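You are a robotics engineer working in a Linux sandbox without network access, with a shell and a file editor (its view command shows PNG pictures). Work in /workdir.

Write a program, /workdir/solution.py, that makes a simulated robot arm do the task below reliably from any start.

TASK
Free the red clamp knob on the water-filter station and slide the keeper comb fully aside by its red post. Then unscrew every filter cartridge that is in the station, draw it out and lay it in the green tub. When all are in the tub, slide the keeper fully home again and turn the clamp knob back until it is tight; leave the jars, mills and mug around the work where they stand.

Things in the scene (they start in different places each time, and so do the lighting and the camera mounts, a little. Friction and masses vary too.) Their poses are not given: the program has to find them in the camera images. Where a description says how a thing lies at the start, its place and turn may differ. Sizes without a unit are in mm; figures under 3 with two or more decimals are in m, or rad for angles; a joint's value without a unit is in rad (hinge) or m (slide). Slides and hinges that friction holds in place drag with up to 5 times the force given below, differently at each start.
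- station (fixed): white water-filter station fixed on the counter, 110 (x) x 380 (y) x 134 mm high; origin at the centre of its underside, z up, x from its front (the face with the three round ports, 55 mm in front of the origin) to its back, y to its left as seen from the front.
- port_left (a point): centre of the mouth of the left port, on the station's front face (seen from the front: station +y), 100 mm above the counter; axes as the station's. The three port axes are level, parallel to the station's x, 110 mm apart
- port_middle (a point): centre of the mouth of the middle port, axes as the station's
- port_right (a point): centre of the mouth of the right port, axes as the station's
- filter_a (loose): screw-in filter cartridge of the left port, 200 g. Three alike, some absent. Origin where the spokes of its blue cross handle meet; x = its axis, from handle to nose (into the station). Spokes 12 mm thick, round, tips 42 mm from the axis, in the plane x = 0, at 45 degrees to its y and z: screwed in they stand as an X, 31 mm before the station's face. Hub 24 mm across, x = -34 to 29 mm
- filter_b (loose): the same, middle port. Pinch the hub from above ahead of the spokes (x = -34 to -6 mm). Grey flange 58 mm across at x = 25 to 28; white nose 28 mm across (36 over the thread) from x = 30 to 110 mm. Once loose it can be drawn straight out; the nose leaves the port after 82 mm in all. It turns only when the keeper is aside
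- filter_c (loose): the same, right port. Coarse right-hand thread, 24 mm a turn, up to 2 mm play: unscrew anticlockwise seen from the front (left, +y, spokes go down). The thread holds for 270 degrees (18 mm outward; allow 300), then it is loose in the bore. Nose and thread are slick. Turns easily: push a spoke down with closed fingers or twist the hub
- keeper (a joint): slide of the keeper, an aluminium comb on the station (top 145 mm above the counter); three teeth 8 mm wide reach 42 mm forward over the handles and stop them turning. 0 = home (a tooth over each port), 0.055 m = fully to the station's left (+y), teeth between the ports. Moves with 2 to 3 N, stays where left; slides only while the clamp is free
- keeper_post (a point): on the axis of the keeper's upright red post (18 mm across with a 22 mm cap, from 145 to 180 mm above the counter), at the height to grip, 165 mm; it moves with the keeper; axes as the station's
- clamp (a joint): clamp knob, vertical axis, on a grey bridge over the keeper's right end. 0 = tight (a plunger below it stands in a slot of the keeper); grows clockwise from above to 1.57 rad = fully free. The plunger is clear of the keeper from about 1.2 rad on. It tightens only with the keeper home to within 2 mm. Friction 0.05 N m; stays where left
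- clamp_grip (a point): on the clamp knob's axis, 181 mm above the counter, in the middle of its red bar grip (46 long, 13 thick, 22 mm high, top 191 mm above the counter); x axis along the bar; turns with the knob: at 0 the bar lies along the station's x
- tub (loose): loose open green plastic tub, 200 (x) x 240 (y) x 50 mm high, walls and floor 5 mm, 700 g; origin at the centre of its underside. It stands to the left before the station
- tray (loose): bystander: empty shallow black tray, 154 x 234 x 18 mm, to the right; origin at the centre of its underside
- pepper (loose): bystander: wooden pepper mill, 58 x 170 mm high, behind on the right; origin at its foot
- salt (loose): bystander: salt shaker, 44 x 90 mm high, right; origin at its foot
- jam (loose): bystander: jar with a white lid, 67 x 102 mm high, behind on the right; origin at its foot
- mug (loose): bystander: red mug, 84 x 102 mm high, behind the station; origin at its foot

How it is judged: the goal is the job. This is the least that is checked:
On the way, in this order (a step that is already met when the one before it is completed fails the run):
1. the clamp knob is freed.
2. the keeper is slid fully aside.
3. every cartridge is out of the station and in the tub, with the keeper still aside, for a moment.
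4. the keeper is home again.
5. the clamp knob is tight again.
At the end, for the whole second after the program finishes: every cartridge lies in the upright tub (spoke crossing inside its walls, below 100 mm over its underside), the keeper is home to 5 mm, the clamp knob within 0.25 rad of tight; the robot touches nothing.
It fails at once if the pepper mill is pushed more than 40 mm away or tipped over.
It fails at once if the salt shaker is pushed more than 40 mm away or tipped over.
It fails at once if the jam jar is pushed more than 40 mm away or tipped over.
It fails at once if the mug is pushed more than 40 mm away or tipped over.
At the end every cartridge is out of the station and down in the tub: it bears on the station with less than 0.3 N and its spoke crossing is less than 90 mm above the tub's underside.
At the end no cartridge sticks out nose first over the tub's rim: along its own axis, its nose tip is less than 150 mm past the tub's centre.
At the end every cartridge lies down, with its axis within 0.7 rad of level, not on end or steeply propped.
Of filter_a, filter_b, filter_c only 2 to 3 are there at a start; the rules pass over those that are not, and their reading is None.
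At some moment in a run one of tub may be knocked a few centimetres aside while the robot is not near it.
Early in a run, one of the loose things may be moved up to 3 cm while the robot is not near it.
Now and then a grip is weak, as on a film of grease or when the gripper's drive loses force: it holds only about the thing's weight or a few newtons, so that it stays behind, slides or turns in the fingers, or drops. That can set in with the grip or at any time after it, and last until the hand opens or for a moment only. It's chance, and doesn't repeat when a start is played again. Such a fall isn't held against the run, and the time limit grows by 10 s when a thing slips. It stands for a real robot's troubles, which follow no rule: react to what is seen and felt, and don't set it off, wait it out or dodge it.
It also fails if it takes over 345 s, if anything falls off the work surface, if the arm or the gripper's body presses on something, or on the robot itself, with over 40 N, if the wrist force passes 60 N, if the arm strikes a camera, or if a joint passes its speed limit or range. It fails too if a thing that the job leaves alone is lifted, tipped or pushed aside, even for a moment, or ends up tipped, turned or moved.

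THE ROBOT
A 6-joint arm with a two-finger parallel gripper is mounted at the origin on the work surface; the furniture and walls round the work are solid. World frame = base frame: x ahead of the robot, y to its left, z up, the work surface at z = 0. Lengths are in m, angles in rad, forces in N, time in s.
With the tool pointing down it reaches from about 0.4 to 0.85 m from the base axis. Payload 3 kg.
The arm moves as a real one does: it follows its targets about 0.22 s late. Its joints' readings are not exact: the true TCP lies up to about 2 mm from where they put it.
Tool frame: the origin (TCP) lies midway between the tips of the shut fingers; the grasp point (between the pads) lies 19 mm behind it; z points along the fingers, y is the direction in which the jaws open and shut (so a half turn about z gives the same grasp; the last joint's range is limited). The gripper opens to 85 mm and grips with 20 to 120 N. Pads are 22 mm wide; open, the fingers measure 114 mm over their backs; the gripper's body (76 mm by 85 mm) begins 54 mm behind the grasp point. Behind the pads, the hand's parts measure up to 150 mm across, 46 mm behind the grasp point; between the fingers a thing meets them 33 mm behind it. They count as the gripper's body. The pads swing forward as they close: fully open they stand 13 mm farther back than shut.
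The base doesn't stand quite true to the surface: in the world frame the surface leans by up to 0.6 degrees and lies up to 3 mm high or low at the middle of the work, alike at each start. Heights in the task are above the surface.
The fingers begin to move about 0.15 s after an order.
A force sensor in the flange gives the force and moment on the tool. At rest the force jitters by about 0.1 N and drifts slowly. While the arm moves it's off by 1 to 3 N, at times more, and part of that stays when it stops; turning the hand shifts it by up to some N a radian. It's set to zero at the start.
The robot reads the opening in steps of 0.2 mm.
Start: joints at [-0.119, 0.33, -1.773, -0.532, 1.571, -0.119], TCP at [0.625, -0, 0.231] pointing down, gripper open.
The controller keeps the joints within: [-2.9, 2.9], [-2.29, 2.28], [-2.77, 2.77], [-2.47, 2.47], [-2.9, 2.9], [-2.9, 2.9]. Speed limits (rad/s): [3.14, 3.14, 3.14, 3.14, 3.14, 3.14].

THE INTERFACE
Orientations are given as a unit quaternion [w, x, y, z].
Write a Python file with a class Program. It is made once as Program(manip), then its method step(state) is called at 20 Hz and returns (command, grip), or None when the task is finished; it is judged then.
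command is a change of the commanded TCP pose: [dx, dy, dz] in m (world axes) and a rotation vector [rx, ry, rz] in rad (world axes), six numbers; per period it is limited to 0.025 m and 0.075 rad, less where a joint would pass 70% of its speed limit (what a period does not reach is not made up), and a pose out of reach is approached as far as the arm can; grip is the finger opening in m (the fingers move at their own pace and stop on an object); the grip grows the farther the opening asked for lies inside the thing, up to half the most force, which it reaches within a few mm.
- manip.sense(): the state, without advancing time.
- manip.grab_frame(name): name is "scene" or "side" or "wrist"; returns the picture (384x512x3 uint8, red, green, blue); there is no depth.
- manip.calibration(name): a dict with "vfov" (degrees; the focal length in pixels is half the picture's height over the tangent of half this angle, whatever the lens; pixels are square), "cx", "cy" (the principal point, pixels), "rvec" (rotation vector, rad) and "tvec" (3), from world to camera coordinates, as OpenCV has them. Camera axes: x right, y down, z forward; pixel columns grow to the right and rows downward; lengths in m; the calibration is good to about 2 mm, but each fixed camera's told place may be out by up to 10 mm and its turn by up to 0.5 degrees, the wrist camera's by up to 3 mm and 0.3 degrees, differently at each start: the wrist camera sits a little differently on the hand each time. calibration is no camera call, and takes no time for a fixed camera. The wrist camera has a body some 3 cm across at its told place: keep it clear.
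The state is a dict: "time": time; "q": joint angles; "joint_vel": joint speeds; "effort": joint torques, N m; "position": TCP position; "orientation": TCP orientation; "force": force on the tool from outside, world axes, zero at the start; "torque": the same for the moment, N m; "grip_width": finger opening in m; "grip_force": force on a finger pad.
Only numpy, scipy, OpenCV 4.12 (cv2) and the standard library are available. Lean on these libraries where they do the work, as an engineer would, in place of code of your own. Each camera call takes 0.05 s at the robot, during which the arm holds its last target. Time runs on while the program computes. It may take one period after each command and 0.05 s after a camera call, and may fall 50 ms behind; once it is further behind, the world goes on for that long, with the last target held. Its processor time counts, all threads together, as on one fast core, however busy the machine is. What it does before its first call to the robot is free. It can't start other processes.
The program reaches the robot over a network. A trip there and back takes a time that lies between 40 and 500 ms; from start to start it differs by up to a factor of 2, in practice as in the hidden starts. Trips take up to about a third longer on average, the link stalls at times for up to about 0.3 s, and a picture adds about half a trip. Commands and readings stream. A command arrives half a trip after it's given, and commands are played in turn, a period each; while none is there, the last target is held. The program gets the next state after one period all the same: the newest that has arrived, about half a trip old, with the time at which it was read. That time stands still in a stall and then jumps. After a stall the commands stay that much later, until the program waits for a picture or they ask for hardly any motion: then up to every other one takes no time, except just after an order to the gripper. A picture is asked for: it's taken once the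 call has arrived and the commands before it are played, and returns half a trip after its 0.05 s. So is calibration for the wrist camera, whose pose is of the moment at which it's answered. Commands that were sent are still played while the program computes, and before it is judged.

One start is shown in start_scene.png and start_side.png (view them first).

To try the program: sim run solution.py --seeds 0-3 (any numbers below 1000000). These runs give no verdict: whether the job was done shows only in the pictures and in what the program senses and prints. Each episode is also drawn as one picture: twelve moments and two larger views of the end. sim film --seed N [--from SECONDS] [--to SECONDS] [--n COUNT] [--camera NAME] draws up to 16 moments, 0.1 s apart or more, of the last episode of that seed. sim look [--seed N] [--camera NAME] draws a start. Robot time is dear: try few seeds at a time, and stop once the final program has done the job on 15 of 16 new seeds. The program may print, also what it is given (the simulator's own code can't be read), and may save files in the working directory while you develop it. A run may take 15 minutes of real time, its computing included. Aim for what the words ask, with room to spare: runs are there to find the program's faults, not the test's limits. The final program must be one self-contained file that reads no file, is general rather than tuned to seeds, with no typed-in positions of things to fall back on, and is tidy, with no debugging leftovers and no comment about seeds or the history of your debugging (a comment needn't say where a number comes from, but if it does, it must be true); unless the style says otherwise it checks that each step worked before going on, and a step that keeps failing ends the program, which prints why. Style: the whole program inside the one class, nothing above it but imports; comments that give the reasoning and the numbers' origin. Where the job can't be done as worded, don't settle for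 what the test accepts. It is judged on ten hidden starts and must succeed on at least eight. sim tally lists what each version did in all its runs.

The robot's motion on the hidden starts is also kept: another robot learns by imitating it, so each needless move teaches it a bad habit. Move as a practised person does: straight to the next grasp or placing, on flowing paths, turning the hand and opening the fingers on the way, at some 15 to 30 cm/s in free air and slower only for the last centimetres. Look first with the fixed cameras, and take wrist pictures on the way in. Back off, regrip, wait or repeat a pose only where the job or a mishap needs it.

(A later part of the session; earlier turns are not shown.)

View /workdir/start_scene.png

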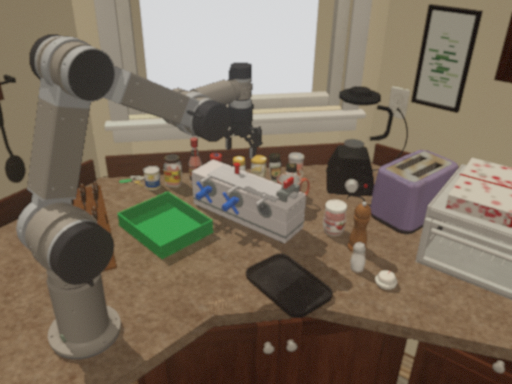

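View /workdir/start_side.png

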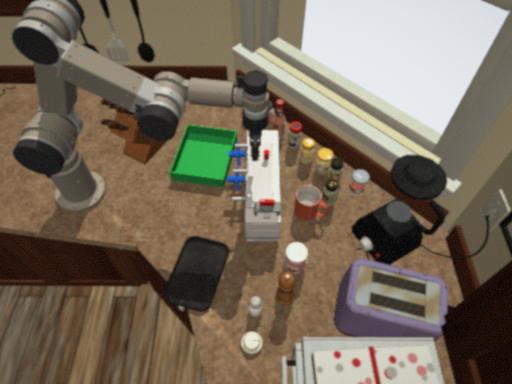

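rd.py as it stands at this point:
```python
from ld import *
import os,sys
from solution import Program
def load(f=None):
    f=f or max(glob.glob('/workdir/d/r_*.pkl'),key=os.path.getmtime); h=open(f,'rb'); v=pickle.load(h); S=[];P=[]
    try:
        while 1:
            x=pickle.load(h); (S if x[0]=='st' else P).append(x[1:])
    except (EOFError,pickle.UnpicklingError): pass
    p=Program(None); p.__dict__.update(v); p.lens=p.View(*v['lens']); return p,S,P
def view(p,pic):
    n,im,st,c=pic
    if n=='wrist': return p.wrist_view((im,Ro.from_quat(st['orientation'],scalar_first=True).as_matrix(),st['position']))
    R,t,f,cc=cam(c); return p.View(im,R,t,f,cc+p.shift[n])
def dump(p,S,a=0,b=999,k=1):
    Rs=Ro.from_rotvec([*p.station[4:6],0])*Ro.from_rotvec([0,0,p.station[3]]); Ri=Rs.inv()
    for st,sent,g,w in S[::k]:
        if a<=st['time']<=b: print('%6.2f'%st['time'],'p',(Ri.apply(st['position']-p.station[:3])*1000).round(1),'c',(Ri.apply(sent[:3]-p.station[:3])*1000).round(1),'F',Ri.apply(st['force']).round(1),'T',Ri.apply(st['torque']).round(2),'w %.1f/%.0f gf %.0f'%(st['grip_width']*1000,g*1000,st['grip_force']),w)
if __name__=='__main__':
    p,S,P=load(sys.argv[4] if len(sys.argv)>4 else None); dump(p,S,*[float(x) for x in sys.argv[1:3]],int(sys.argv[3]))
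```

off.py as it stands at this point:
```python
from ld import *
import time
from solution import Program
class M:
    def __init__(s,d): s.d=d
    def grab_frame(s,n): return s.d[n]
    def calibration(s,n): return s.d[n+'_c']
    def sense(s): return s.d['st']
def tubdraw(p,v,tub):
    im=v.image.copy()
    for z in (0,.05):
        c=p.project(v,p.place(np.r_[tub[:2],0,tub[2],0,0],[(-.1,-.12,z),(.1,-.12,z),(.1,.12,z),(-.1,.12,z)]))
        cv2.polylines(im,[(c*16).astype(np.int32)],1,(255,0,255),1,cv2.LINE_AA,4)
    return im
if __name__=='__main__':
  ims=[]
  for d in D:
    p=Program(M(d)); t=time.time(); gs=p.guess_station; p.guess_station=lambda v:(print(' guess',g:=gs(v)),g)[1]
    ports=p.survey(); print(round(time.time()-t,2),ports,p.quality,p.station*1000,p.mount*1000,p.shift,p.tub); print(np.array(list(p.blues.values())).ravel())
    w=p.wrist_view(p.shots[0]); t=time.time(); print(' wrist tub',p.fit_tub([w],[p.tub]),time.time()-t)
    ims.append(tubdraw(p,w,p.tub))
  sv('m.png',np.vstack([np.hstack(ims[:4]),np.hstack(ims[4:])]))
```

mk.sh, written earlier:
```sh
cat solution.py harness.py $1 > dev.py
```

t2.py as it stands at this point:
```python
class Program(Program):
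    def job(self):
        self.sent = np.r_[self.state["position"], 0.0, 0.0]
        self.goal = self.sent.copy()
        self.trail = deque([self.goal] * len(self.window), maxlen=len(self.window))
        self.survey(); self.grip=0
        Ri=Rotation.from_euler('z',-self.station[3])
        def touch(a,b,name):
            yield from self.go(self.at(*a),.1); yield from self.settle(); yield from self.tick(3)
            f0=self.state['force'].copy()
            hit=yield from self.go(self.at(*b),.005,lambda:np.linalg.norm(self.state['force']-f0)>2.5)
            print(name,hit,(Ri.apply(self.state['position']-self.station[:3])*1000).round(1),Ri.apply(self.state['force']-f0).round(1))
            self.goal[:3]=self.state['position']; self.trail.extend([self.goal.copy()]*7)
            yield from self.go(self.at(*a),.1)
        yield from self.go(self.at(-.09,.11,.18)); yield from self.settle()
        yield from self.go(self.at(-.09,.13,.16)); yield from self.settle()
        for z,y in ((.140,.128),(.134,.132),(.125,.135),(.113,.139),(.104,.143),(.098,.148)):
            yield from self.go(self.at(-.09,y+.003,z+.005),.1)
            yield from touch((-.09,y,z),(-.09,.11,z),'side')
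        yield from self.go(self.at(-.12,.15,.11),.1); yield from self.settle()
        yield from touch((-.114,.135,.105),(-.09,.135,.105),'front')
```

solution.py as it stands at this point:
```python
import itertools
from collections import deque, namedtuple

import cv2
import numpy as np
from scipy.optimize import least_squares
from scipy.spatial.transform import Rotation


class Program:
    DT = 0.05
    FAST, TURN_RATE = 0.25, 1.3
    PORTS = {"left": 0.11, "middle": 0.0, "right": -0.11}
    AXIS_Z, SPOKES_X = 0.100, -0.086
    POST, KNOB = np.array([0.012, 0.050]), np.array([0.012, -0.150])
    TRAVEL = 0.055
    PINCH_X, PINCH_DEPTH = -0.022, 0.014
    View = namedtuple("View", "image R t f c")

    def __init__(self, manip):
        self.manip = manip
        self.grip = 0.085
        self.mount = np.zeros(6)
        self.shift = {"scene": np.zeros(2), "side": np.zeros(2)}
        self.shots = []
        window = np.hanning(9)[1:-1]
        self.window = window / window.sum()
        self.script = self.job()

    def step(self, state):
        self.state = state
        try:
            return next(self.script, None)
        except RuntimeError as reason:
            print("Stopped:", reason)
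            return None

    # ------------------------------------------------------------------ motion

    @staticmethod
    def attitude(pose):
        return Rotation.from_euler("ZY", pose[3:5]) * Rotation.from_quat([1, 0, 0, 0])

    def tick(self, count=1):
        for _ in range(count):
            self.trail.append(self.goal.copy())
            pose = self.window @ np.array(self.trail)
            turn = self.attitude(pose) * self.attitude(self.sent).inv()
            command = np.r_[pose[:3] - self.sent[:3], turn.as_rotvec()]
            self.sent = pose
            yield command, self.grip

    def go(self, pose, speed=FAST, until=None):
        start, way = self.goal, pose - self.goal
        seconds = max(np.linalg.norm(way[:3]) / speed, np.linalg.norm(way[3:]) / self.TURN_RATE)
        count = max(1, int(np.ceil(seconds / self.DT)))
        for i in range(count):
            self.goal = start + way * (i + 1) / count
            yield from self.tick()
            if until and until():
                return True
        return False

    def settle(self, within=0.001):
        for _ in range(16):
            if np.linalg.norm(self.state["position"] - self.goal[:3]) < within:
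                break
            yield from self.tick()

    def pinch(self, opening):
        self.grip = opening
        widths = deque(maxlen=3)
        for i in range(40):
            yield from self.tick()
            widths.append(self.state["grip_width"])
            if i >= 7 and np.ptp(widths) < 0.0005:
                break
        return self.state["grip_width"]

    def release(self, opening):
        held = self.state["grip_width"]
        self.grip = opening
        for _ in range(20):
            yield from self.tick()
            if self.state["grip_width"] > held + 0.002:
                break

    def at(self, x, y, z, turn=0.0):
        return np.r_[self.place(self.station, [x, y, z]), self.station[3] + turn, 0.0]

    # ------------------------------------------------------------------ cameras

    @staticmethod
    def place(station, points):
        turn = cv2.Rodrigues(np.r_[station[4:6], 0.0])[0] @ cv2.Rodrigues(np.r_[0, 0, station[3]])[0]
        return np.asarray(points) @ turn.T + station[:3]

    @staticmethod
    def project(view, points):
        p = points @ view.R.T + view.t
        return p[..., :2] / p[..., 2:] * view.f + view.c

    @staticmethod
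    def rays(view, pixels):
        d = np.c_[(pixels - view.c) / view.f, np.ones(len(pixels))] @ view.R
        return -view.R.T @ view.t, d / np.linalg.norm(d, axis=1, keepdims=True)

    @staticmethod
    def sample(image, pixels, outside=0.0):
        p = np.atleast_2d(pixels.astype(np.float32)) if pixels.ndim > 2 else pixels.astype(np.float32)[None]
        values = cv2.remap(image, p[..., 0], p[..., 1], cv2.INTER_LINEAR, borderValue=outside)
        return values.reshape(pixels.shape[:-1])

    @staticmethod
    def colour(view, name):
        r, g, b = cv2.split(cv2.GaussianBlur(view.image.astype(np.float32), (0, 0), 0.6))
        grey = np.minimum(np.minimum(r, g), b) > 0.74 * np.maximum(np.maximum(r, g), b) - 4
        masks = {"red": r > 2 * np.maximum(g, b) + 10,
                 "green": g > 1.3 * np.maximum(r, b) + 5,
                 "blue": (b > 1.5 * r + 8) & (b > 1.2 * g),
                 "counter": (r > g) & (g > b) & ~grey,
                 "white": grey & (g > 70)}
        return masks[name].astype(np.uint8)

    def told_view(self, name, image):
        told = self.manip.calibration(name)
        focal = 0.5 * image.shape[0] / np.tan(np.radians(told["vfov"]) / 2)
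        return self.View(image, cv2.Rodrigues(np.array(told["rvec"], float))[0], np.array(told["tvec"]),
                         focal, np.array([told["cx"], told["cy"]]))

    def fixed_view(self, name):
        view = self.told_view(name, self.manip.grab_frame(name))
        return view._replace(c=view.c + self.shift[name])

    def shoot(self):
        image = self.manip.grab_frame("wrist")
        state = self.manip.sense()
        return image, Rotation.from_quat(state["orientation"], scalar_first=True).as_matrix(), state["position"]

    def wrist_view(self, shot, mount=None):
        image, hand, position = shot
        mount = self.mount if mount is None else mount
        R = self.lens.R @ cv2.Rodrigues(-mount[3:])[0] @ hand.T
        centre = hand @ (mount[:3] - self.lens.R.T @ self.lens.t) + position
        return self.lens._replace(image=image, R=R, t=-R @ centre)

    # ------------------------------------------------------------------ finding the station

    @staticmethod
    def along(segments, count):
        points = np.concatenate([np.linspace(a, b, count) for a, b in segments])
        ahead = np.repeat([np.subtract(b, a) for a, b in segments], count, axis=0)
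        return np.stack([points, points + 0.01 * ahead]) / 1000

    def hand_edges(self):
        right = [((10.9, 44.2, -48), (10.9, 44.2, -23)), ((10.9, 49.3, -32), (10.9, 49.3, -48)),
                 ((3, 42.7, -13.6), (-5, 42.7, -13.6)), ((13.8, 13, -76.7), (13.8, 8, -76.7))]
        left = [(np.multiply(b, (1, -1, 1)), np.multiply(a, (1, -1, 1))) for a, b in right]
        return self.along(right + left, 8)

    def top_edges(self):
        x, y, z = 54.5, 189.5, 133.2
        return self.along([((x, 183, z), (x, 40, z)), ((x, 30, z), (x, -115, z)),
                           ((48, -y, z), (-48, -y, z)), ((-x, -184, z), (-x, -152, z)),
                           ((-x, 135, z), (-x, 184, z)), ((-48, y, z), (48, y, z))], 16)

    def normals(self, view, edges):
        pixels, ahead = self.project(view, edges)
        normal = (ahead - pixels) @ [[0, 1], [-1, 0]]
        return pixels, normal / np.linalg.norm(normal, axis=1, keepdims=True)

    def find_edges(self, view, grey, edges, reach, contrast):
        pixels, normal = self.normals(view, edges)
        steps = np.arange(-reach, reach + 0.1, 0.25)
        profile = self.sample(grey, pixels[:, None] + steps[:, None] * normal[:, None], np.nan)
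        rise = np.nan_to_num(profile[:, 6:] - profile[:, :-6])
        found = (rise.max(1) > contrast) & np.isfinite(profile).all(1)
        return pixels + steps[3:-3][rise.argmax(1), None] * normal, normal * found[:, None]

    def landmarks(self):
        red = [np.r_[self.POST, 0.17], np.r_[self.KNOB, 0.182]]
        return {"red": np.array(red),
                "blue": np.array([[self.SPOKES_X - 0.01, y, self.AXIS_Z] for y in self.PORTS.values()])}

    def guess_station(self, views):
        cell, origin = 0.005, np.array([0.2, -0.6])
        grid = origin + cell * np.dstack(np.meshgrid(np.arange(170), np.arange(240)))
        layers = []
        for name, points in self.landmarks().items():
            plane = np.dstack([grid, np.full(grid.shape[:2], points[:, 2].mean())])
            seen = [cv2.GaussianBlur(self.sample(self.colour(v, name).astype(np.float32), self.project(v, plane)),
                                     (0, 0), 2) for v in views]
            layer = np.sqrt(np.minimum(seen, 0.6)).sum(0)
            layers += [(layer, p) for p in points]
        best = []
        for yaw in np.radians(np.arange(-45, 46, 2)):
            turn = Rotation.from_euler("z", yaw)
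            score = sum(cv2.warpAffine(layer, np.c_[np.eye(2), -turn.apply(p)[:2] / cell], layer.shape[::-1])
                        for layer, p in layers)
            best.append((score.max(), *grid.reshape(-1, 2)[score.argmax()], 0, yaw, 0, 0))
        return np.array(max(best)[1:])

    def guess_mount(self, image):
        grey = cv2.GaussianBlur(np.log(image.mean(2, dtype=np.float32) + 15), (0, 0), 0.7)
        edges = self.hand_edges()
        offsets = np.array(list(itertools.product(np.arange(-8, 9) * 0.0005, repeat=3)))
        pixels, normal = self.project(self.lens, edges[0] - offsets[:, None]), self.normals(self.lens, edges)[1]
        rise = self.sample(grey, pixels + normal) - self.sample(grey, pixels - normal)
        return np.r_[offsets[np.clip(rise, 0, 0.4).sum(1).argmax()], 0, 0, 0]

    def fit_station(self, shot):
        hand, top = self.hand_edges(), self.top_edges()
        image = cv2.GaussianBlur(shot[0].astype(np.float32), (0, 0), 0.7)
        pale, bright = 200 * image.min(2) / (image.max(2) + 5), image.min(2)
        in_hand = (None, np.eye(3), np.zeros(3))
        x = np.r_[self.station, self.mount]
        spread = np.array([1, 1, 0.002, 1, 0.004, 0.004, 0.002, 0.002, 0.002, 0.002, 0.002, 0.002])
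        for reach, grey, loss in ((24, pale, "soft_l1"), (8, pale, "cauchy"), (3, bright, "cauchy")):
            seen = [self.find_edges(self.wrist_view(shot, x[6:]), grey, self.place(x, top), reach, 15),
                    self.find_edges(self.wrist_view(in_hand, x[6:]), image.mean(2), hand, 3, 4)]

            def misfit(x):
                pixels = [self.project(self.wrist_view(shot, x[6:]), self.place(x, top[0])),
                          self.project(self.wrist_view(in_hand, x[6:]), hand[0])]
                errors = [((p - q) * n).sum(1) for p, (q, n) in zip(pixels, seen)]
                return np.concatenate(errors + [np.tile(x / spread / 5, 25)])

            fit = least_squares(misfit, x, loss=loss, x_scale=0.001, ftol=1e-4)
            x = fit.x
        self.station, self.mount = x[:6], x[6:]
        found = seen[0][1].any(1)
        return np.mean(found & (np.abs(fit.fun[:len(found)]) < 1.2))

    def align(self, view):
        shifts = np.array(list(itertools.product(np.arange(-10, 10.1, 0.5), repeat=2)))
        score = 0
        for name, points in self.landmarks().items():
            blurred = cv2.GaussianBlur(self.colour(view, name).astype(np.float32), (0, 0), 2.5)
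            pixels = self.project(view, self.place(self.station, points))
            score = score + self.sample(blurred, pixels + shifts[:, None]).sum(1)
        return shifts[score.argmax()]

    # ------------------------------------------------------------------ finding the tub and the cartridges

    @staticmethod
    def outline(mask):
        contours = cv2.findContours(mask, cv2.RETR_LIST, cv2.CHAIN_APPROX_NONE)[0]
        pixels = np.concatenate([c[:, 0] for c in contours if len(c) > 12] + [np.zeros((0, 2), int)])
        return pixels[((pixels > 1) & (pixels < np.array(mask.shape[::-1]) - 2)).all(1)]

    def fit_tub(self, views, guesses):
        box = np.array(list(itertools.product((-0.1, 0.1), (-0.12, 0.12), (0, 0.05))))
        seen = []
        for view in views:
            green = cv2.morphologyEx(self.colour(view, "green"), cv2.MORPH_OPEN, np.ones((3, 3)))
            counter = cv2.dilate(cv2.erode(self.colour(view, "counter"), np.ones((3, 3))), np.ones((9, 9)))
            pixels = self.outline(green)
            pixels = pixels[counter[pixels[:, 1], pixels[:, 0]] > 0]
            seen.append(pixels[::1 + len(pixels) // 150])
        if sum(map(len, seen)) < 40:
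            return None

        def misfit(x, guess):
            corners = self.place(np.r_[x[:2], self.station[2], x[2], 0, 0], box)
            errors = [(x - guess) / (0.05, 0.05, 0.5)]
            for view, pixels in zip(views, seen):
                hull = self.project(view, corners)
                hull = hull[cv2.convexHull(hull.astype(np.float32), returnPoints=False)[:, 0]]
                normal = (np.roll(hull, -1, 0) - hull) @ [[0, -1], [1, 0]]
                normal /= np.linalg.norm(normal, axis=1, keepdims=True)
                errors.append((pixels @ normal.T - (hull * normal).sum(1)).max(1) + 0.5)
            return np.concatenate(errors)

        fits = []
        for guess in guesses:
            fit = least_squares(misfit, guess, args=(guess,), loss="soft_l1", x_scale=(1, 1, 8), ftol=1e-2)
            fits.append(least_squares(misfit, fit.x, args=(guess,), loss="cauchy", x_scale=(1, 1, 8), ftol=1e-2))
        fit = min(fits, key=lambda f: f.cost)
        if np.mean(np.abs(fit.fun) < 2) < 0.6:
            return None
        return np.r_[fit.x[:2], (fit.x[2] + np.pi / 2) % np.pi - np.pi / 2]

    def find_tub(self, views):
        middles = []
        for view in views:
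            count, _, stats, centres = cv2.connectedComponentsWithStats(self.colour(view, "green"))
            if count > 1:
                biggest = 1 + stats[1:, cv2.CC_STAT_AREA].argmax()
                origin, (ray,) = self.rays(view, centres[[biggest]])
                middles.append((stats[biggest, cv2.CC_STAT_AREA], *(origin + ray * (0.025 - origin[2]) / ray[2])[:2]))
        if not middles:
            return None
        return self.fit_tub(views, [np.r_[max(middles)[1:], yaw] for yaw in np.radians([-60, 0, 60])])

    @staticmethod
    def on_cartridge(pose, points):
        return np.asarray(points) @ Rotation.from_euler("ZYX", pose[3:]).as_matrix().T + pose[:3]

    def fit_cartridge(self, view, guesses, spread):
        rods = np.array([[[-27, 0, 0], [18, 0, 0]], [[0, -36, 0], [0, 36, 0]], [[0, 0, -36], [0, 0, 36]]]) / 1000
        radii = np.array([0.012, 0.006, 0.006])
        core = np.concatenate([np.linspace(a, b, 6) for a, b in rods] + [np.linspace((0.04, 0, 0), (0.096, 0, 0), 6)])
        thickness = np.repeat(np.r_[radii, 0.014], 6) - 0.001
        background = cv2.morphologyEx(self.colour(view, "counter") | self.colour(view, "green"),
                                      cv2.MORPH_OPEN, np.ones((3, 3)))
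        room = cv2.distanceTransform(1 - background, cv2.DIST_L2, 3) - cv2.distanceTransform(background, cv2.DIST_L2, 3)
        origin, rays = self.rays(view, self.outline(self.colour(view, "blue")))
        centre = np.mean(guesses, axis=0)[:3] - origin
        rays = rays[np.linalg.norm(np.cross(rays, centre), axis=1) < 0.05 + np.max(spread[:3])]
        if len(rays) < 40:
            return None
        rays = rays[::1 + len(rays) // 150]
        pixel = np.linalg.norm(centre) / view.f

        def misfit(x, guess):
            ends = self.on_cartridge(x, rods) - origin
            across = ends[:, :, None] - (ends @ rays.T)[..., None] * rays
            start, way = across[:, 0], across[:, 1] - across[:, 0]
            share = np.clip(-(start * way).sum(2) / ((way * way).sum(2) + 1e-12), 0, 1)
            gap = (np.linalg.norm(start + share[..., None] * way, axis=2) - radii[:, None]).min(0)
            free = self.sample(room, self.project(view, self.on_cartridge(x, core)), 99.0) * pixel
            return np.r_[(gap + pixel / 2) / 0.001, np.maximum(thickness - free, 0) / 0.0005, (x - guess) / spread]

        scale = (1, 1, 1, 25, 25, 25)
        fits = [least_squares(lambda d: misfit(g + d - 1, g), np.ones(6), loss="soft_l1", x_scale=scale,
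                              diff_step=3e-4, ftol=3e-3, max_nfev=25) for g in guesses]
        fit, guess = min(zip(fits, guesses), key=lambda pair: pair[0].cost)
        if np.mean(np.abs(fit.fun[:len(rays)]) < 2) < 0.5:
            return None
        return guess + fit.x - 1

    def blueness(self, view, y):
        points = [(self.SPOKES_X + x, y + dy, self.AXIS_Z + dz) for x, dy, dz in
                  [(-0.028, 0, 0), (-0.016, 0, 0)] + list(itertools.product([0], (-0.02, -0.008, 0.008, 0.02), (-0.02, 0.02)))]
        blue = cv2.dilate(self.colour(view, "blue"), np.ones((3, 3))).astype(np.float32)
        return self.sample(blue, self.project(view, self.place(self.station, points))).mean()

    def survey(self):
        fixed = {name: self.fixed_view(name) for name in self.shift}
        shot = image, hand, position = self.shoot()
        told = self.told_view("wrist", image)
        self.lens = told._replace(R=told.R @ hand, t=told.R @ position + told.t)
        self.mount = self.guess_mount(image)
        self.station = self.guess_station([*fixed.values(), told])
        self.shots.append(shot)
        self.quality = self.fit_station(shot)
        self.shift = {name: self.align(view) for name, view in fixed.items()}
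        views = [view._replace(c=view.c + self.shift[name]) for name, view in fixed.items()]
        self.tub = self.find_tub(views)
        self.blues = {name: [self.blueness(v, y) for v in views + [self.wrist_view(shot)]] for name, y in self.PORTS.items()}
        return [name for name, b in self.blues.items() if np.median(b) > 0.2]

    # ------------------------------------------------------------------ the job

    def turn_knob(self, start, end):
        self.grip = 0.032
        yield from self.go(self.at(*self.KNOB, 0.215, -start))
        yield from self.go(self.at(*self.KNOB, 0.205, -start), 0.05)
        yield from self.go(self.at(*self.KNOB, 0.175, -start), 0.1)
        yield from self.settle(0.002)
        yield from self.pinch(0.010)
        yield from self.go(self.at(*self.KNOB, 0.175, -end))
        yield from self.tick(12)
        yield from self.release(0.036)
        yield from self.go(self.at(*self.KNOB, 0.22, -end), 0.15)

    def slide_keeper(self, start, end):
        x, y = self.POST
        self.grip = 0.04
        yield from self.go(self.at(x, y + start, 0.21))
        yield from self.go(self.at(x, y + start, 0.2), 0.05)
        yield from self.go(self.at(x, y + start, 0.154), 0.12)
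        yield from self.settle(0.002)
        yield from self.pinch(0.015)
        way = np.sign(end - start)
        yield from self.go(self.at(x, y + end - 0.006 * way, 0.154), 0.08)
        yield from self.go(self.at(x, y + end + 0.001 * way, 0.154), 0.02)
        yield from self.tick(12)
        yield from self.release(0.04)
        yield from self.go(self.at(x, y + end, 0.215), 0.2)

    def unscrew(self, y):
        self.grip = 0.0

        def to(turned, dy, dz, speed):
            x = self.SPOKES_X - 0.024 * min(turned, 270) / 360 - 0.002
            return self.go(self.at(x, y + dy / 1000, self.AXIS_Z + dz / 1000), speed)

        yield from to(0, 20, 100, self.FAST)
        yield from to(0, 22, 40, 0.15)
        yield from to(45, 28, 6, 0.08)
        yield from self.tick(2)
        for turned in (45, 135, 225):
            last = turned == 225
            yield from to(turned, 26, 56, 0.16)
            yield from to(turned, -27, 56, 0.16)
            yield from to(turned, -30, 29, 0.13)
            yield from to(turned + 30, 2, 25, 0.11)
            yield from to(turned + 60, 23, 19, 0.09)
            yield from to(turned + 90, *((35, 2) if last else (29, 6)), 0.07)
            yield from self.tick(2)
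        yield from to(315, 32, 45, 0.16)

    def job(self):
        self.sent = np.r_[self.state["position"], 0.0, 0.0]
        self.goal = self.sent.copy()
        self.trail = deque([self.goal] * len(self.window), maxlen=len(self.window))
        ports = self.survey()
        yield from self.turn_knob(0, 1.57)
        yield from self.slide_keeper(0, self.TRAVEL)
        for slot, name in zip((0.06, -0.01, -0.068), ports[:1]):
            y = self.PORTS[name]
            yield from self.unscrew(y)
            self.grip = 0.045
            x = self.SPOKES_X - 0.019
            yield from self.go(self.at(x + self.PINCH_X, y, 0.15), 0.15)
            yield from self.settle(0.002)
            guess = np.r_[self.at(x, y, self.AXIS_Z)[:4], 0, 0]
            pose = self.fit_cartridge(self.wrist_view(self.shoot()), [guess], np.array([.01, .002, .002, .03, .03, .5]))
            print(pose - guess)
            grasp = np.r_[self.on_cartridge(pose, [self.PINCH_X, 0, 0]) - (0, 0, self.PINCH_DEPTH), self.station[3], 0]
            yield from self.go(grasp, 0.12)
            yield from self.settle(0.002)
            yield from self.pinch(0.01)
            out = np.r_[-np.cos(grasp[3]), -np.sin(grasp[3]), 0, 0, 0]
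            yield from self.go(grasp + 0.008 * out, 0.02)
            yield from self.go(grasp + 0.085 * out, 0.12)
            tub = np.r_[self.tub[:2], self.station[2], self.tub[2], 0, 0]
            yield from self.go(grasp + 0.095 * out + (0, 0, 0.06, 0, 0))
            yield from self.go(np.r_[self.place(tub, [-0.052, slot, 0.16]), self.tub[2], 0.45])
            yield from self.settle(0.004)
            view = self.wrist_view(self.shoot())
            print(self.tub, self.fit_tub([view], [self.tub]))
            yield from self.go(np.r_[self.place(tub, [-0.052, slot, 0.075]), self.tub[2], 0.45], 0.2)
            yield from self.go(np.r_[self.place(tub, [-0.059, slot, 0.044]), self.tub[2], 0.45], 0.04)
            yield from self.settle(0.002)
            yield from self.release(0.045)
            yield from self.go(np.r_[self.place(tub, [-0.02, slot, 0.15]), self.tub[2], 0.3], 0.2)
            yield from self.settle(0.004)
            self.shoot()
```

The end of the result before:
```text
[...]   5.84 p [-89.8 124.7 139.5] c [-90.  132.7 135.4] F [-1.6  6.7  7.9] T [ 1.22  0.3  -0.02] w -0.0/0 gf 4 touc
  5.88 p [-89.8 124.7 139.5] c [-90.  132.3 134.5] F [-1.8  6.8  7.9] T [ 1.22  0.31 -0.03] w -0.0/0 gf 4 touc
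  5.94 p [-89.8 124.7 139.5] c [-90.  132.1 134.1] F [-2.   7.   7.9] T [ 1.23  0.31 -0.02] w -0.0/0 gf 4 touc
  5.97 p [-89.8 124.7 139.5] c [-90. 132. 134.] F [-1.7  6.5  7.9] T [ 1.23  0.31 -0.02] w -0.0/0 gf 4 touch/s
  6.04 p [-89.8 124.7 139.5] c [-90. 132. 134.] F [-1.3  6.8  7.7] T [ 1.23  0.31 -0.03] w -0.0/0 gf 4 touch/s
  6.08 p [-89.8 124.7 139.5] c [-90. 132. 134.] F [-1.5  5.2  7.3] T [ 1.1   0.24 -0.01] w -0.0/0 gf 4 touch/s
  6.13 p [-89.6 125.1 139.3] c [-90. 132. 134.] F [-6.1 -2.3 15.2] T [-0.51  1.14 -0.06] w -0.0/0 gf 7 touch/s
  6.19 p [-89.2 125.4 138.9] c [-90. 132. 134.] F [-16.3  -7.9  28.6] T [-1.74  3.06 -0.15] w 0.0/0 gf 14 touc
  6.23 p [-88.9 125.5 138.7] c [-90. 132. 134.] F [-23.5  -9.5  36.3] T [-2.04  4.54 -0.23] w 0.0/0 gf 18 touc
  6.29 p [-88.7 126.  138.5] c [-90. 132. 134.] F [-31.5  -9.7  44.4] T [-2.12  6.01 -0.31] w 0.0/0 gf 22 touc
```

```bash
cd /workdir; python3 - <<'E'
s=open('t2.py').read()
s=s.replace("yield from self.go(self.at(*a),.1)\n        yield from self.go(self.at(-.09,.11,.18))","yield from self.go(self.at(*a)+(self.at(*a)-self.at(*b))*.25,.1); yield from self.settle(); yield from self.tick(4)\n        yield from self.go(self.at(-.09,.11,.18))")
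s=s.replace("((.140,.128),(.134,.132),(.125,.135),(.113,.139),(.104,.143),(.098,.148))","((.134,.132),(.122,.136),(.112,.139),(.104,.143))")
s=s.replace("(-.09,.13,.16)","(-.09,.135,.16)").replace("self.at(-.09,y+.003,z+.005)","self.at(-.09,y+.003,z+.008)")
s=s.replace("self.at(-.12,.15,.11)","self.at(-.12,.152,.105)").replace("(-.114,.135,.105),(-.09,.135,.105)","(-.118,.13,.105),(-.09,.13,.105)")
open('t2.py','w').write(s)
E
sh mk.sh t2.py; sim run dev.py --seeds 2
```

```text
seed 2: ran (27.69 s, 0.2 s of it while the program computed)
  peaks (forces smoothed over 0.04 s; joint_speed as a share of its limit): {'wrist_N': 12.58, 'joint_speed': 0.17}
  printed:
    /workdir/d/r_658_-2.pkl
    side True [-90.2 128.6 132.5] [-1.2  2.8  1.5]
    side True [-89.9 128.9 122. ] [ 0.8  3.6 -1. ]
    side True [-89.8 129.1 112.1] [ 0.6  4.8 -1.2]
    side True [-90.3 139.2 102.4] [0.3 2.7 1.1]
    front True [-104.   130.5  104.9] [-2.5 -0.5  0.2]
seed 2 drawn, picture: /workdir/pics/film_15_2.png
1 run
```

```bash
cd /workdir; cat > sweep.py <<'E'
import numpy as np
poly=np.array([(0,0),(7,0),(11.8,5.5),(14.8,9),(14.8,22),(14.9,35),(25,43),(31,50)],float)
out=np.concatenate([np.linspace(a,b,14) for a,b in zip(poly[:-1],poly[1:])]); out=np.r_[out,out*[-1,1]]
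def sd(P,th):
    u=np.array([np.sin(th),np.cos(th)]); s=np.clip(P@u,0,36); d=P-s[:,None]*u; n=np.linalg.norm(d,axis=1); i=n.argmin()
    return n[i]-6,np.degrees(np.arcsin(min(1,abs(d[i]@u)/n[i])))
def sim(T,off):
    th=np.pi/4; mh=mt=99; al=0; back=0; ends=[];last=0
    T=np.concatenate([np.linspace(a,b,6,endpoint=False) for a,b in zip(T[:-1],T[1:])])
    for j,(x,*p) in enumerate(T):
        P=out+p+off
        f=lambda t:min(sd(P,t+k*np.pi/2) for k in range(4))
        if f(th)[0]<0:
            a=f(th)[1]
            for d in np.arange(1,60)*.005:
                if f(th+d)[0]>=0: th+=d;break
                if f(th-d)[0]>=0: th-=d;back+=d;break
            else: return 'jam',np.round(p)
            al=max(al,a);last=j
        if j-last==60 and last: ends.append(round(np.degrees(th)-45))
        mh=min(mh,np.linalg.norm(P,axis=1).min()-12)
        m=(P[:,1]>34)&(P[:,1]<46.5)
        if m.any() and x>-105: mt=min(mt,51-abs(P[m,0]).max())
    return ends,round(np.degrees(th)-45),'hub %.1f tooth %.1f alpha %.0f back %.2f'%(mh,mt,al,back)
if __name__=='__main__':
    from rd import *
    p,S,P=load(sys.argv[1] if len(sys.argv)>1 else None)
    Ri=(Ro.from_rotvec([*p.station[4:6],0])*Ro.from_rotvec([0,0,p.station[3]])).inv()
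    idx=[i for i,s in enumerate(S) if 'unscrew' in s[3]]; idx=np.array(idx); k=np.split(idx,np.nonzero(np.diff(idx)>1)[0]+1)
    im=np.full((600,700,3),255,np.uint8);f=lambda P:np.c_[350+P[:,-2]*6,520-P[:,-1]*6].astype(np.int32)
    for ii in k:
        s=S[ii[0]+12:ii[-1]+8]
        T=np.array([Ri.apply(x[0]['position']-p.station[:3])*1000 for x in s]); C=np.array([Ri.apply(x[1][:3]-p.station[:3])*1000 for x in s])
        y=110*round(np.median(C[:,1])/110); T-=(0,y,100);C-=(0,y,100); print('port',y,len(ii)*.05,'s  maxF',max(np.linalg.norm(x[0]['force']-s[0][0]['force']) for x in s).round(1))
        for off in [(0,0),(2.5,0),(-2.5,0),(0,2.5),(0,-2.5)][:5 if len(k)==1 else 1]: print(off,sim(T,np.array(off)))
        print('cmd',sim(C,np.zeros(2)))
        cv2.polylines(im,[f(T)],0,(0,0,255));cv2.polylines(im,[f(C)],0,(0,0,0))
    cv2.circle(im,(350,520),72,0);cv2.circle(im,(350,520),252,0);cv2.imwrite('m.png',im)
E
python3 - <<'E'
s=open('solution.py').read()
a=s.index("        def to(turned"); b=s.index("    def job")
s=s[:a]+'''        def to(spoke, dy, dz, speed):
            x = self.SPOKES_X - 0.024 * min(spoke - 45, 270) / 360
            return self.go(self.at(x, y + dy / 1000, self.AXIS_Z + dz / 1000), speed)

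        yield from to(45, 8, 100, self.FAST)
        yield from to(45, 8, 50, 0.15)
        yield from to(45, 8, 22, 0.08)
        for upright in (0, 90, 180, 270):
            if upright:
                yield from to(upright, 24, 58, 0.16)
                yield from to(upright, -30, 58, 0.16)
                yield from to(upright, -30, 17, 0.12)
                yield from self.tick(2)
                yield from to(upright + 50, 8, 20, 0.09)
            yield from to(upright + 70, 21, 15, 0.07)
            yield from to(upright + 90, 26, 6, 0.05)
            yield from self.tick(3)
        yield from to(360, 26, 45, 0.16)

'''+s[b:]
open('solution.py','w').write(s)
E
cat > t3.py <<'E'
class Program(Program):
    def job(self):
        self.sent = np.r_[self.state["position"], 0.0, 0.0]
        self.goal = self.sent.copy()
        self.trail = deque([self.goal] * len(self.window), maxlen=len(self.window))
        self.survey(); self.grip=0
        self.station[:3]=self.place(self.station,[-.06,0,0])
        yield from self.unscrew(.11); yield from self.tick(12)
E
sh mk.sh t3.py; sim run dev.py --seeds 2; python3 sweep.py
```

View /workdir/m.png

```text
seed 2: ran (11.84 s, 0.23 s of it while the program computed)
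  peaks (forces smoothed over 0.04 s; joint_speed as a share of its limit): {'wrist_N': 1.23, 'joint_speed': 0.16}
  printed:
    /workdir/d/r_599_5.pkl
seed 2 drawn, picture: /workdir/pics/film_16_2.png
1 run
port 110 8.950000000000001 s  maxF 3.7
(0, 0) ([39, 130, 220], 310, 'hub 5.0 tooth 7.4 alpha 8 back 0.00')
(2.5, 0) ([40, 131, 221], 311, 'hub 6.0 tooth 5.6 alpha 8 back 0.00')
(-2.5, 0) ([38, 130, 220], 310, 'hub 3.3 tooth 4.9 alpha 8 back 0.00')
(0, 2.5) ([35, 126, 216], 306, 'hub 6.8 tooth 7.4 alpha 13 back 0.00')
(0, -2.5) ([44, 135, 225], 315, 'hub 3.1 tooth 5.0 alpha 3 back 0.00')
cmd ([44, 134, 224, 314], 314, 'hub 6.5 tooth 4.8 alpha 0 back 0.00')
```

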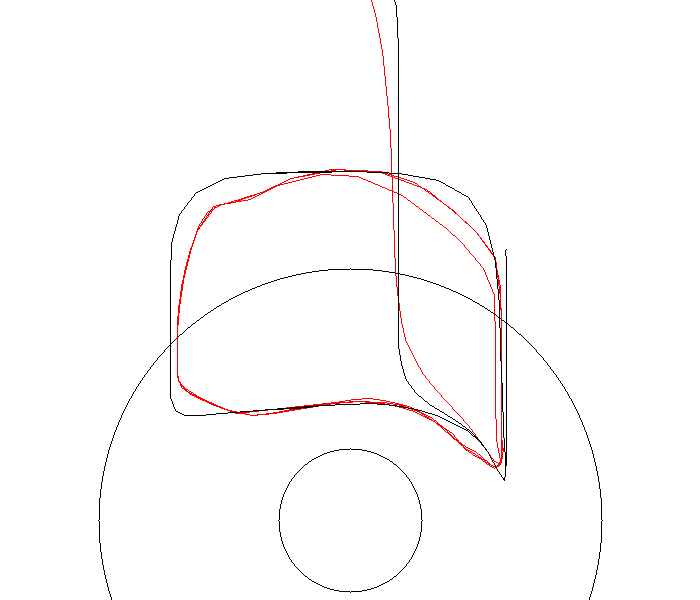

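```bash
cd /workdir; python3 - <<'E'
s=open('solution.py').read()
s=s.replace("-30, 17, 0.12","-30, 18, 0.12").replace("8, 20, 0.09","8, 21, 0.09").replace("26, 6, 0.05","26, 5, 0.05")
s=s.replace('''        x = np.r_[self.station, self.mount]
        spread = np.array([1, 1, 0.002''','''        x = np.r_[self.station, self.mount]
        x[:2] += self.post_offset(self.wrist_view(shot), 0.0)[:2]
        spread = np.array([1, 1, 0.002''').replace("((24, pale","((14, pale").replace("(8, pale","(6, pale")
s=s.replace('''    def fit_station(''','''    def post_offset(self, view, slide):
        cap = self.place(self.station, [self.POST[0], self.POST[1] + slide, 0.178])
        _, _, stats, centres = cv2.connectedComponentsWithStats(self.colour(view, "red"))
        origin, rays = self.rays(view, centres[1:][stats[1:, cv2.CC_STAT_AREA] > 200])
        offsets = origin + rays * (cap[2] - origin[2]) / rays[:, 2:] - cap
        return min(offsets, key=np.linalg.norm, default=np.ones(3))

    def fit_station(''')
s=s.replace("found = (rise.max(1) > contrast) & np.isfinite(profile).all(1)","found = rise.max(1) > contrast")
s=s.replace('''        yield from self.go(self.at(x, y + end - 0.006 * way, 0.154), 0.08)
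        yield from self.go(self.at(x, y + end + 0.001 * way, 0.154), 0.02)
        yield from self.tick(12)
''','''        yield from self.go(self.at(x, y + end - 0.002 * way, 0.154), 0.08)
        yield from self.go(self.at(x, y + end + 0.008 * way, 0.154), 0.015)
        yield from self.tick(12)
''')
s=s.replace("print(pose - guess)","print(None if pose is None else pose - guess); pose=guess")
open('solution.py','w').write(s)
E
python3 off.py | grep -A1 guess | grep -v guess| cut -c1-170|grep -v '^--'; sh mk.sh; sim run dev.py --seeds 2; python3 sweep.py;  python3 rd.py 8.5 12 2 | cut -c1-120;python3 rd.py 12.5 32 2 | cut -c1-120
```

```text
0.26 ['left', 'middle', 'right'] 0.90625 [665.5957  27.7819   0.7743  73.5569  -0.5507   0.4117] [ 1.023   2.0657  0.1475 -0.9316  0.0805  0.2469] {'scene': array([ 1. , 
0.23 ['left', 'right'] 0.8645833333333334 [ 669.5296   -3.3572    1.2278 -143.9587   -1.2326   -0.4426] [ 1.4765 -0.8949  0.4658 -1.0667  0.0051  0.8615] {'scene': array(
0.22 ['left', 'middle', 'right'] 0.90625 [653.3412  -6.0126   1.5398   8.1234  -1.3987  -2.1341] [-0.2344  0.0227  0.8696 -0.4749 -0.4461  0.5288] {'scene': array([-0.5, 
0.24 ['middle', 'right'] 0.84375 [ 658.4221   -2.3993    1.1928 -125.6943   -3.8539   -0.5506] [ 2.2953 -0.0941 -0.6927  1.5087 -0.3115 -0.2102] {'scene': array([-2.5, -1
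0.22 ['middle', 'right'] 0.90625 [ 678.3357   12.0293    0.7279 -125.025    -1.4534    0.4963] [-0.5856  0.0653 -2.4987 -0.607  -0.2624  0.4904] {'scene': array([-2. ,  0
0.22 ['left', 'middle', 'right'] 0.90625 [666.6394   0.9558   1.3164 -47.1995  -1.2752  -1.4198] [-0.0908 -0.7912  1.7419 -0.5313 -0.2574  0.6462] {'scene': array([-1. , 
0.21 ['middle', 'right'] 0.90625 [674.614   30.8995   0.5755 -74.3913  -1.4801   0.2937] [-1.9187 -0.4844 -1.4728  0.2244 -0.3682  0.0912] {'scene': array([-0.5,  0. ]), 
0.23 ['left', 'middle', 'right'] 0.90625 [668.4752  36.8644   0.6552 -85.5174  -1.8983   0.9502] [-0.1864  0.9824  0.4161 -0.1174  0.2719  0.1077] {'scene': array([1., 0.
seed 2: stopped at 17.60 s: the force at the wrist passed 60 N (17.6 s, 0.24 s of it while the program computed)
  peaks (forces smoothed over 0.04 s; joint_speed as a share of its limit): {'wrist_N': 60.84, 'joint_speed': 0.4}
  printed:
    /workdir/d/r_658_-2.pkl
seed 2 drawn, picture: /workdir/pics/film_17_2.png
1 run
port 0 6.1000000000000005 s  maxF 53.8
(0, 0) ([40, 128], 128, 'hub 5.8 tooth 6.2 alpha 8 back 0.00')
(2.5, 0) ([41, 129], 129, 'hub 6.5 tooth 5.7 alpha 6 back 0.00')
(-2.5, 0) ([40, 128], 128, 'hub 4.0 tooth 3.7 alpha 8 back 0.00')
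(0, 2.5) ([36, 124], 124, 'hub 7.5 tooth 6.2 alpha 13 back 0.00')
(0, -2.5) ([45, 133], 133, 'hub 3.4 tooth 5.1 alpha 0 back 0.00')
cmd ([46, 136], 194, 'hub 5.9 tooth 3.3 alpha 0 back 0.00')
  8.59 p [ 12.3  50.1 154.7] c [ 12.  50. 154.] F [ 0.3 -0.7 -0.3] T [0.   0.01 0.01] w 34.1/15 gf 0 slide_keeper/pinch
  8.68 p [ 12.3  50.2 154.7] c [ 12.  50. 154.] F [ 0.4 11.7  2.3] T [ 2.16 -0.02  0.  ] w 21.8/15 gf 6 slide_keeper/pin
  8.78 p [ 12.4  50.6 154.8] c [ 12.  50. 154.] F [-3.   2.1  4.9] T [0.57 0.53 0.01] w 19.4/15 gf 60 slide_keeper/pinch
  8.88 p [ 12.4  50.6 154.9] c [ 12.   50.8 154. ] F [-3.1  2.   4.7] T [0.56 0.54 0.  ] w 19.4/15 gf 60 slide_keeper/go
  8.99 p [ 12.4  50.6 154.9] c [ 12.   54.5 154. ] F [-3.3  2.3  4.8] T [0.57 0.54 0.  ] w 19.4/15 gf 60 slide_keeper/go
  9.08 p [ 12.4  50.6 154.9] c [ 12.   61.4 154. ] F [-3.   2.4  4.6] T [ 0.57  0.54 -0.01] w 19.4/15 gf 60 slide_keeper
  9.18 p [ 12.3  50.7 154.9] c [ 12.   68.9 154. ] F [-1.8 -3.5  3.9] T [-0.46  0.33 -0.01] w 19.4/15 gf 60 slide_keeper
  9.29 p [ 12.2  51.3 154.6] c [ 12.   76.5 154. ] F [  6.  -10.3  20.7] T [-1.48 -0.99 -0.04] w 19.4/15 gf 61 slide_kee
  9.38 p [ 12.1  55.1 154.6] c [ 12.   84.1 154. ] F [  9.7 -10.   20.6] T [-1.49 -1.82 -0.01] w 19.4/15 gf 61 slide_kee
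  9.48 p [ 12.3  61.3 154.6] c [ 12.   91.6 154. ] F [ 3.7 -9.6 19.5] T [-1.5  -0.74 -0.04] w 19.4/15 gf 61 slide_keeper
  9.58 p [ 12.4  68.5 154.7] c [ 12.   98.6 154. ] F [-1.5 -9.7 18.5] T [-1.51  0.37 -0.04] w 19.4/15 gf 61 slide_keeper
  9.62 p [ 12.5  71.  154.7] c [ 12.  103.1 154. ] F [-4.5 -9.9 18.4] T [-1.52  0.73 -0.04] w 19.4/15 gf 61 slide_keeper
  9.79 p [ 12.5  83.8 154.7] c [ 12.  105.1 154. ] F [-5.2 -9.7 20.1] T [-1.44  0.86 -0.05] w 19.4/15 gf 61 slide_keeper
  9.88 p [ 12.5  88.5 154.7] c [ 12.  106.6 154. ] F [-5.2 -9.6 19.4] T [-1.46  0.91 -0.05] w 19.4/15 gf 61 slide_keeper
  9.99 p [ 12.5  93.7 154.7] c [ 12. 108. 154.] F [-5.8 -9.4 21.1] T [-1.46  0.99 -0.03] w 19.4/15 gf 61 slide_keeper/go
 10.07 p [ 12.5  97.  154.7] c [ 12.  109.4 154. ] F [-5.7 -9.7 20.3] T [-1.46  0.99 -0.04] w 19.4/15 gf 61 slide_keeper
 10.19 p [ 12.5 100.4 154.7] c [ 12.  110.9 154. ] F [-6.  -9.9 20.6] T [-1.45  1.   -0.04] w 19.4/15 gf 61 slide_keeper
 10.28 p [ 12.5 102.4 154.8] c [ 12.  112.1 154. ] F [-5.9 -9.4 20.8] T [-1.45  1.03 -0.03] w 19.4/15 gf 61 slide_keeper
 10.38 p [ 12.5 104.1 154.8] c [ 12.  112.9 154. ] F [-6.5 -9.  21.3] T [-1.45  1.07 -0.04] w 19.4/15 gf 61 slide_keeper
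 10.49 p [ 12.5 105.8 154.8] c [ 12. 113. 154.] F [ -6.9 -10.   20.6] T [-1.45  1.11 -0.04] w 19.4/15 gf 61 slide_keeper
 10.58 p [ 12.7 105.9 154.7] c [ 12. 113. 154.] F [-12.2 -19.3  24.8] T [-3.01  2.15 -0.04] w 19.4/15 gf 62 slide_keeper
 10.68 p [ 12.8 106.  154.6] c [ 12. 113. 154.] F [-17.6 -23.6  27.7] T [-3.89  3.02 -0.04] w 19.4/15 gf 62 slide_keeper
 10.78 p [ 12.8 106.  154.6] c [ 12. 113. 154.] F [-20.6 -26.6  29.9] T [-4.42  3.59 -0.04] w 19.4/15 gf 62 slide_keeper
 10.88 p [ 12.9 106.1 154.6] c [ 12. 113. 154.] F [-22.7 -28.7  30.6] T [-4.66  3.89 -0.04] w 19.4/40 gf 63 slide_keeper
 10.98 p [ 12.9 106.1 154.6] c [ 12. 113. 154.] F [-23.  -28.9  31.1] T [-4.77  4.01 -0.05] w 19.4/40 gf 63 slide_keeper
 11.08 p [ 12.9 106.1 154.5] c [ 12. 113. 154.] F [-21.9 -28.5  27.8] T [-4.67  3.84 -0.05] w 20.1/40 gf 45 slide_keeper
 11.18 p [ 11.4 109.4 152.6] c [ 12.  112.8 155.7] F [ 0.2 -0.5  0. ] T [ 0.04  0.01 -0.  ] w 33.9/40 gf 0 slide_keeper/
 11.28 p [ 10.7 111.  152. ] c [ 12.  111.6 164.4] F [-0.6 -0.   0.6] T [0.01 0.01 0.  ] w 40.0/40 gf 0 slide_keeper/go
 11.38 p [ 11.3 112.  152.9] c [ 12.  109.6 180.1] F [-0.1 -1.1 -0.1] T [ 0.01 -0.01 -0.  ] w 40.0/40 gf 0 slide_keeper/
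 11.48 p [ 11.1 112.2 153.1] c [ 11.7 107.  197.2] F [ 0.  -0.8  0.1] T [ 0.02 -0.    0.  ] w 40.0/0 gf 0 unscrew/go
 11.59 p [ 10.6 112.3 158.8] c [  7.3 101.  209.3] F [ 0.6  0.  -1.7] T [ 0.01 -0.    0.01] w 40.0/0 gf 0 unscrew/go
 11.68 p [ 11.  112.4 171.5] c [ -4.6  88.6 212.1] F [-0.1 -0.7 -0.7] T [-0.   -0.01  0.01] w 40.0/0 gf 0 unscrew/go
 11.79 p [  9.7 111.8 187. ] c [-20.7  72.7 210. ] F [0.3 0.5 0.8] T [ 0.04 -0.02  0.  ] w 32.9/0 gf 0 unscrew/go
 11.88 p [  8.3 107.6 199.6] c [-37.   56.5 207.5] F [ 1.7 -0.2  1.2] T [ 0.04 -0.06  0.  ] w 20.4/0 gf 0 unscrew/go
 11.98 p [  0.7  97.  209.3] c [-53.3  40.3 205. ] F [0.1 0.6 1.8] T [ 0.03 -0.04 -0.  ] w 4.2/0 gf 0 unscrew/go
 12.58 p [-77.5  18.2 190.8] c [-86.    8.  147.2] F [-0.2 -1.5 -1.2] T [-0.03  0.02 -0.  ] w 0.0/0 gf 0 unscrew/go
 12.68 p [-80.3  14.6 183.3] c [-86.    8.  139.5] F [-0.3 -0.5  1.8] T [-0.02  0.01  0.  ] w 0.0/0 gf 0 unscrew/go
 12.79 p [-82.   12.8 170.6] c [-86.    8.  132.5] F [-0.1 -0.2  0.5] T [-0.01  0.02 -0.01] w 0.0/0 gf 0 unscrew/go
 12.89 p [-82.7  12.2 159.9] c [-86.1   8.5 125.9] F [-0.5  0.6 -0.2] T [0.   0.01 0.  ] w 0.0/0 gf 0 unscrew/go
 12.98 p [-83.   11.9 151.4] c [-86.4  11.1 121. ] F [ 0.4 -1.1  0.2] T [ 0.01 -0.   -0.  ] w 0.0/0 gf 0 unscrew/go
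 13.07 p [-83.6  11.  142.7] c [-87.   15.7 117.8] F [ 0.3 -0.9  0.7] T [-0.    0.01  0.  ] w 0.0/0 gf 0 unscrew/go
 13.18 p [-84.6  10.4 133.3] c [-87.6  20.1 114.7] F [ 0.1 -0.9 -0.8] T [-0.  0. -0.] w 0.0/0 gf 0 unscrew/go
 13.29 p [-85.2  10.7 126.2] c [-88.2  22.9 111. ] F [0.4 0.5 0.4] T [-0.    0.01  0.  ] w 0.0/0 gf 0 unscrew/go
 13.39 p [-85.4  11.2 121.5] c [-88.7  24.8 107.4] F [ 0.6 -1.1  1.4] T [-0.03 -0.05 -0.01] w 0.0/0 gf 1 unscrew
 13.49 p [-85.8  14.9 117.8] c [-88.9  25.8 105.7] F [ 0.7 -0.1  2.7] T [ 0.06 -0.09  0.  ] w 0.0/0 gf 1 unscrew/go
 13.58 p [-87.1  18.6 113.7] c [-89.   25.8 109.3] F [ 0.  -1.3 -0.4] T [ 0.01 -0.03  0.01] w 0.0/0 gf 0 unscrew/go
 13.68 p [-87.9  21.8 110.2] c [-89.   25.4 120.4] F [ 0.4 -0.6  0. ] T [-0.02 -0.    0.  ] w -0.0/0 gf 0 unscrew/go
 13.78 p [-88.3  23.8 108.7] c [-89.   24.9 135.3] F [ 0.7 -1.8  0.2] T [-0.22 -0.04  0.  ] w -0.0/0 gf 1 unscrew/go
 13.88 p [-88.5  24.8 108.8] c [-89.   22.8 148.9] F [-0.  -1.2 -1.1] T [-0.1   0.03  0.01] w -0.0/0 gf 0 unscrew/go
 13.97 p [-91.3  25.  112.9] c [-89.   14.8 156.5] F [ 0.1 -0.2 -0.7] T [ 0.01 -0.01 -0.  ] w 0.0/0 gf 0 unscrew/go
 14.08 p [-92.1  25.  124.2] c [-89.    0.9 158. ] F [ 0.6 -0.4 -0.4] T [ 0.01 -0.01  0.01] w 0.0/0 gf 0 unscrew/go
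 14.18 p [-92.2  24.9 135.9] c [-89.  -14.3 157.8] F [ 0.1 -0.4  0.3] T [ 0.01 -0.01  0.01] w 0.0/0 gf 0 unscrew/go
 14.29 p [-92.   19.8 145.7] c [-89.  -25.6 154.7] F [-0.   1.1 -0.7] T [ 0.05  0.   -0.  ] w 0.0/0 gf 0 unscrew/go
 14.39 p [-90.7   8.  151.9] c [-89.  -29.7 146.4] F [ 0.3 -0.5 -0.3] T [0.01 0.02 0.  ] w 0.0/0 gf 0 unscrew/go
 14.47 p [-88.9  -3.5 155.2] c [-89.  -30.  135.1] F [-0.3 -0.8  0.3] T [-0.02 -0.    0.01] w 0.0/0 gf 0 unscrew/go
 14.59 p [-87.4 -17.3 155.7] c [-89.  -30.  124.8] F [-0.2  0.4  0. ] T [-0.02 -0.01 -0.01] w 0.0/0 gf 0 unscrew
 14.68 p [-86.7 -23.9 153.1] c [-89.1 -29.2 119.2] F [ 0.2 -0.6  1.1] T [-0.02 -0.01  0.  ] w 0.0/0 gf 0 unscrew/go
 14.79 p [-87.3 -27.6 142.7] c [-89.4 -24.9 118.4] F [-0.8 -1.1  0.3] T [-0.01  0.01 -0.  ] w 0.0/0 gf 0 unscrew/go
 14.89 p [-87.6 -28.9 133.3] c [-90.1 -17.3 119. ] F [ 0.1 -0.  -0.1] T [-0.01 -0.    0.01] w 0.0/0 gf 0 unscrew/go
 14.98 p [-88.1 -28.9 126.7] c [-90.9  -8.9 119.7] F [-1.  -0.6  0.2] T [-0.01  0.   -0.  ] w 0.0/0 gf 0 unscrew/go
 15.08 p [-88.4 -28.5 122.7] c [-91.6  -0.5 120.3] F [-0.7 -0.9  0.1] T [-0.05 -0.01 -0.01] w 0.0/0 gf 0 unscrew/go
 15.18 p [-88.9 -23.3 121.2] c [-92.3   7.1 120.1] F [-0.7 -2.7  2.3] T [-0.45  0.02  0.  ] w -0.0/0 gf 1 unscrew/go
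 15.29 p [-89.8 -14.5 120.8] c [-92.9  13.1 118.5] F [-0.3 -1.2  0.9] T [-0.08 -0.01 -0.  ] w -0.0/0 gf 0 unscrew/go
 15.39 p [-91.   -5.6 120.5] c [-93.4  18.1 116. ] F [-0.3 -1.   0.8] T [0.01 0.   0.  ] w -0.0/0 gf 0 unscrew/go
 15.47 p [-92.2   1.2 119.9] c [-93.9  21.7 112.8] F [-0.1 -1.7  1.5] T [-0.15 -0.14 -0.01] w -0.0/0 gf 0 unscrew/go
 15.59 p [-93.7   9.3 117.9] c [-94.5  24.  109.1] F [-0.1 -2.6  0.5] T [-0.36 -0.01 -0.01] w -0.0/0 gf 1 unscrew
 15.69 p [-94.   14.9 116.1] c [-94.8  25.4 106.1] F [-0.1 -0.6  0.5] T [-0.02  0.01 -0.  ] w -0.0/0 gf 0 unscrew
 15.79 p [-93.8  19.1 114. ] c [-95.   25.9 106.6] F [-1.1 -1.3  1.2] T [-0.19  0.07  0.  ] w -0.0/0 gf 0 unscrew/go
 15.89 p [-93.3  22.2 111.7] c [-95.   25.7 114.1] F [-0.3 -0.8  1. ] T [-0.11  0.09  0.01] w -0.0/0 gf 0 unscrew/go
 15.98 p [-93.   24.  110.1] c [-95.   25.1 127.7] F [-0.1 -1.6  0.9] T [-0.19  0.06  0.  ] w -0.0/0 gf 0 unscrew/go
 16.09 p [-93.   25.2 109.8] c [-95.   24.3 142.6] F [-0.2 -1.   1.3] T [-0.14 -0.02 -0.01] w -0.0/0 gf 0 unscrew/go
 16.18 p [-94.3  25.4 111.8] c [-95.   19.7 153.7] F [ 0.3 -0.3 -0.7] T [ 0.   -0.01  0.  ] w 0.0/0 gf 0 unscrew/go
 16.29 p [-97.9  25.1 119.5] c [-95.    8.3 157.7] F [ 0.  -0.1 -1. ] T [-0.    0.03  0.01] w 0.0/0 gf 0 unscrew/go
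 16.38 p [-98.1  25.1 130.3] c [-95.   -6.9 158. ] F [-0.2 -1.1  0.4] T [ 0.02 -0.01  0.  ] w 0.0/0 gf 0 unscrew/go
 16.48 p [-98.4  24.2 140.7] c [-95.  -20.8 156.9] F [-0.1 -0.3  0.2] T [ 0.07  0.02 -0.  ] w 0.0/0 gf 0 unscrew/go
 16.58 p [-97.5  16.1 148.6] c [-95.  -28.5 151.2] F [ 0.   0.2 -0.1] T [ 0.04 -0.01 -0.01] w 0.0/0 gf 0 unscrew/go
 16.68 p [-96.    3.3 153.7] c [-95.  -30.  140.9] F [-1.2 -0.4 -0.7] T [0.01 0.01 0.  ] w 0.0/0 gf 0 unscrew/go
 16.78 p [-93.8 -10.1 156.2] c [-95.  -30.  129.6] F [-0.7 -1.3  0.2] T [-0.03 -0.02 -0.  ] w 0.0/0 gf 0 unscrew
 16.79 p [-93.7 -11.1 156.2] c [-95.  -29.8 121.3] F [ 0.1 -1.   0.1] T [-0.02 -0.02  0.  ] w 0.0/0 gf 0 unscrew/go
 16.97 p [-92.8 -25.1 151.2] c [-95.2 -27.6 118.4] F [ 0.9 -0.8 -0. ] T [-0.02 -0.01  0.01] w 0.0/0 gf 0 unscrew/go
 17.08 p [-93.7 -28.2 142.5] c [-95.8 -21.4 118.7] F [-0.2  0.9  0.6] T [-0.02  0.    0.  ] w 0.0/0 gf 0 unscrew/go
 17.18 p [-94.  -29.2 134.8] c [-96.5 -13.1 119.3] F [-1.  -1.1 -0.1] T [-0.01 -0.    0.  ] w 0.0/0 gf 0 unscrew/go
 17.29 p [-94.2 -29.4 127.3] c [-97.2  -4.7 120. ] F [-0.9 -1.4  4.1] T [-0.2   0.22  0.01] w -0.0/0 gf 2 unscrew/go
 17.39 p [-93.6 -29.7 124.1] c [-97.9   3.5 120.4] F [-11.6 -10.7  22.8] T [-1.7   2.17  0.15] w -0.0/0 gf 11 unscrew/go
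 17.49 p [-93.3 -29.5 123.1] c [-98.6  10.3 119.5] F [-20.3 -23.2  34.1] T [-3.77  3.89  0.24] w -0.0/0 gf 20 unscrew/go
```

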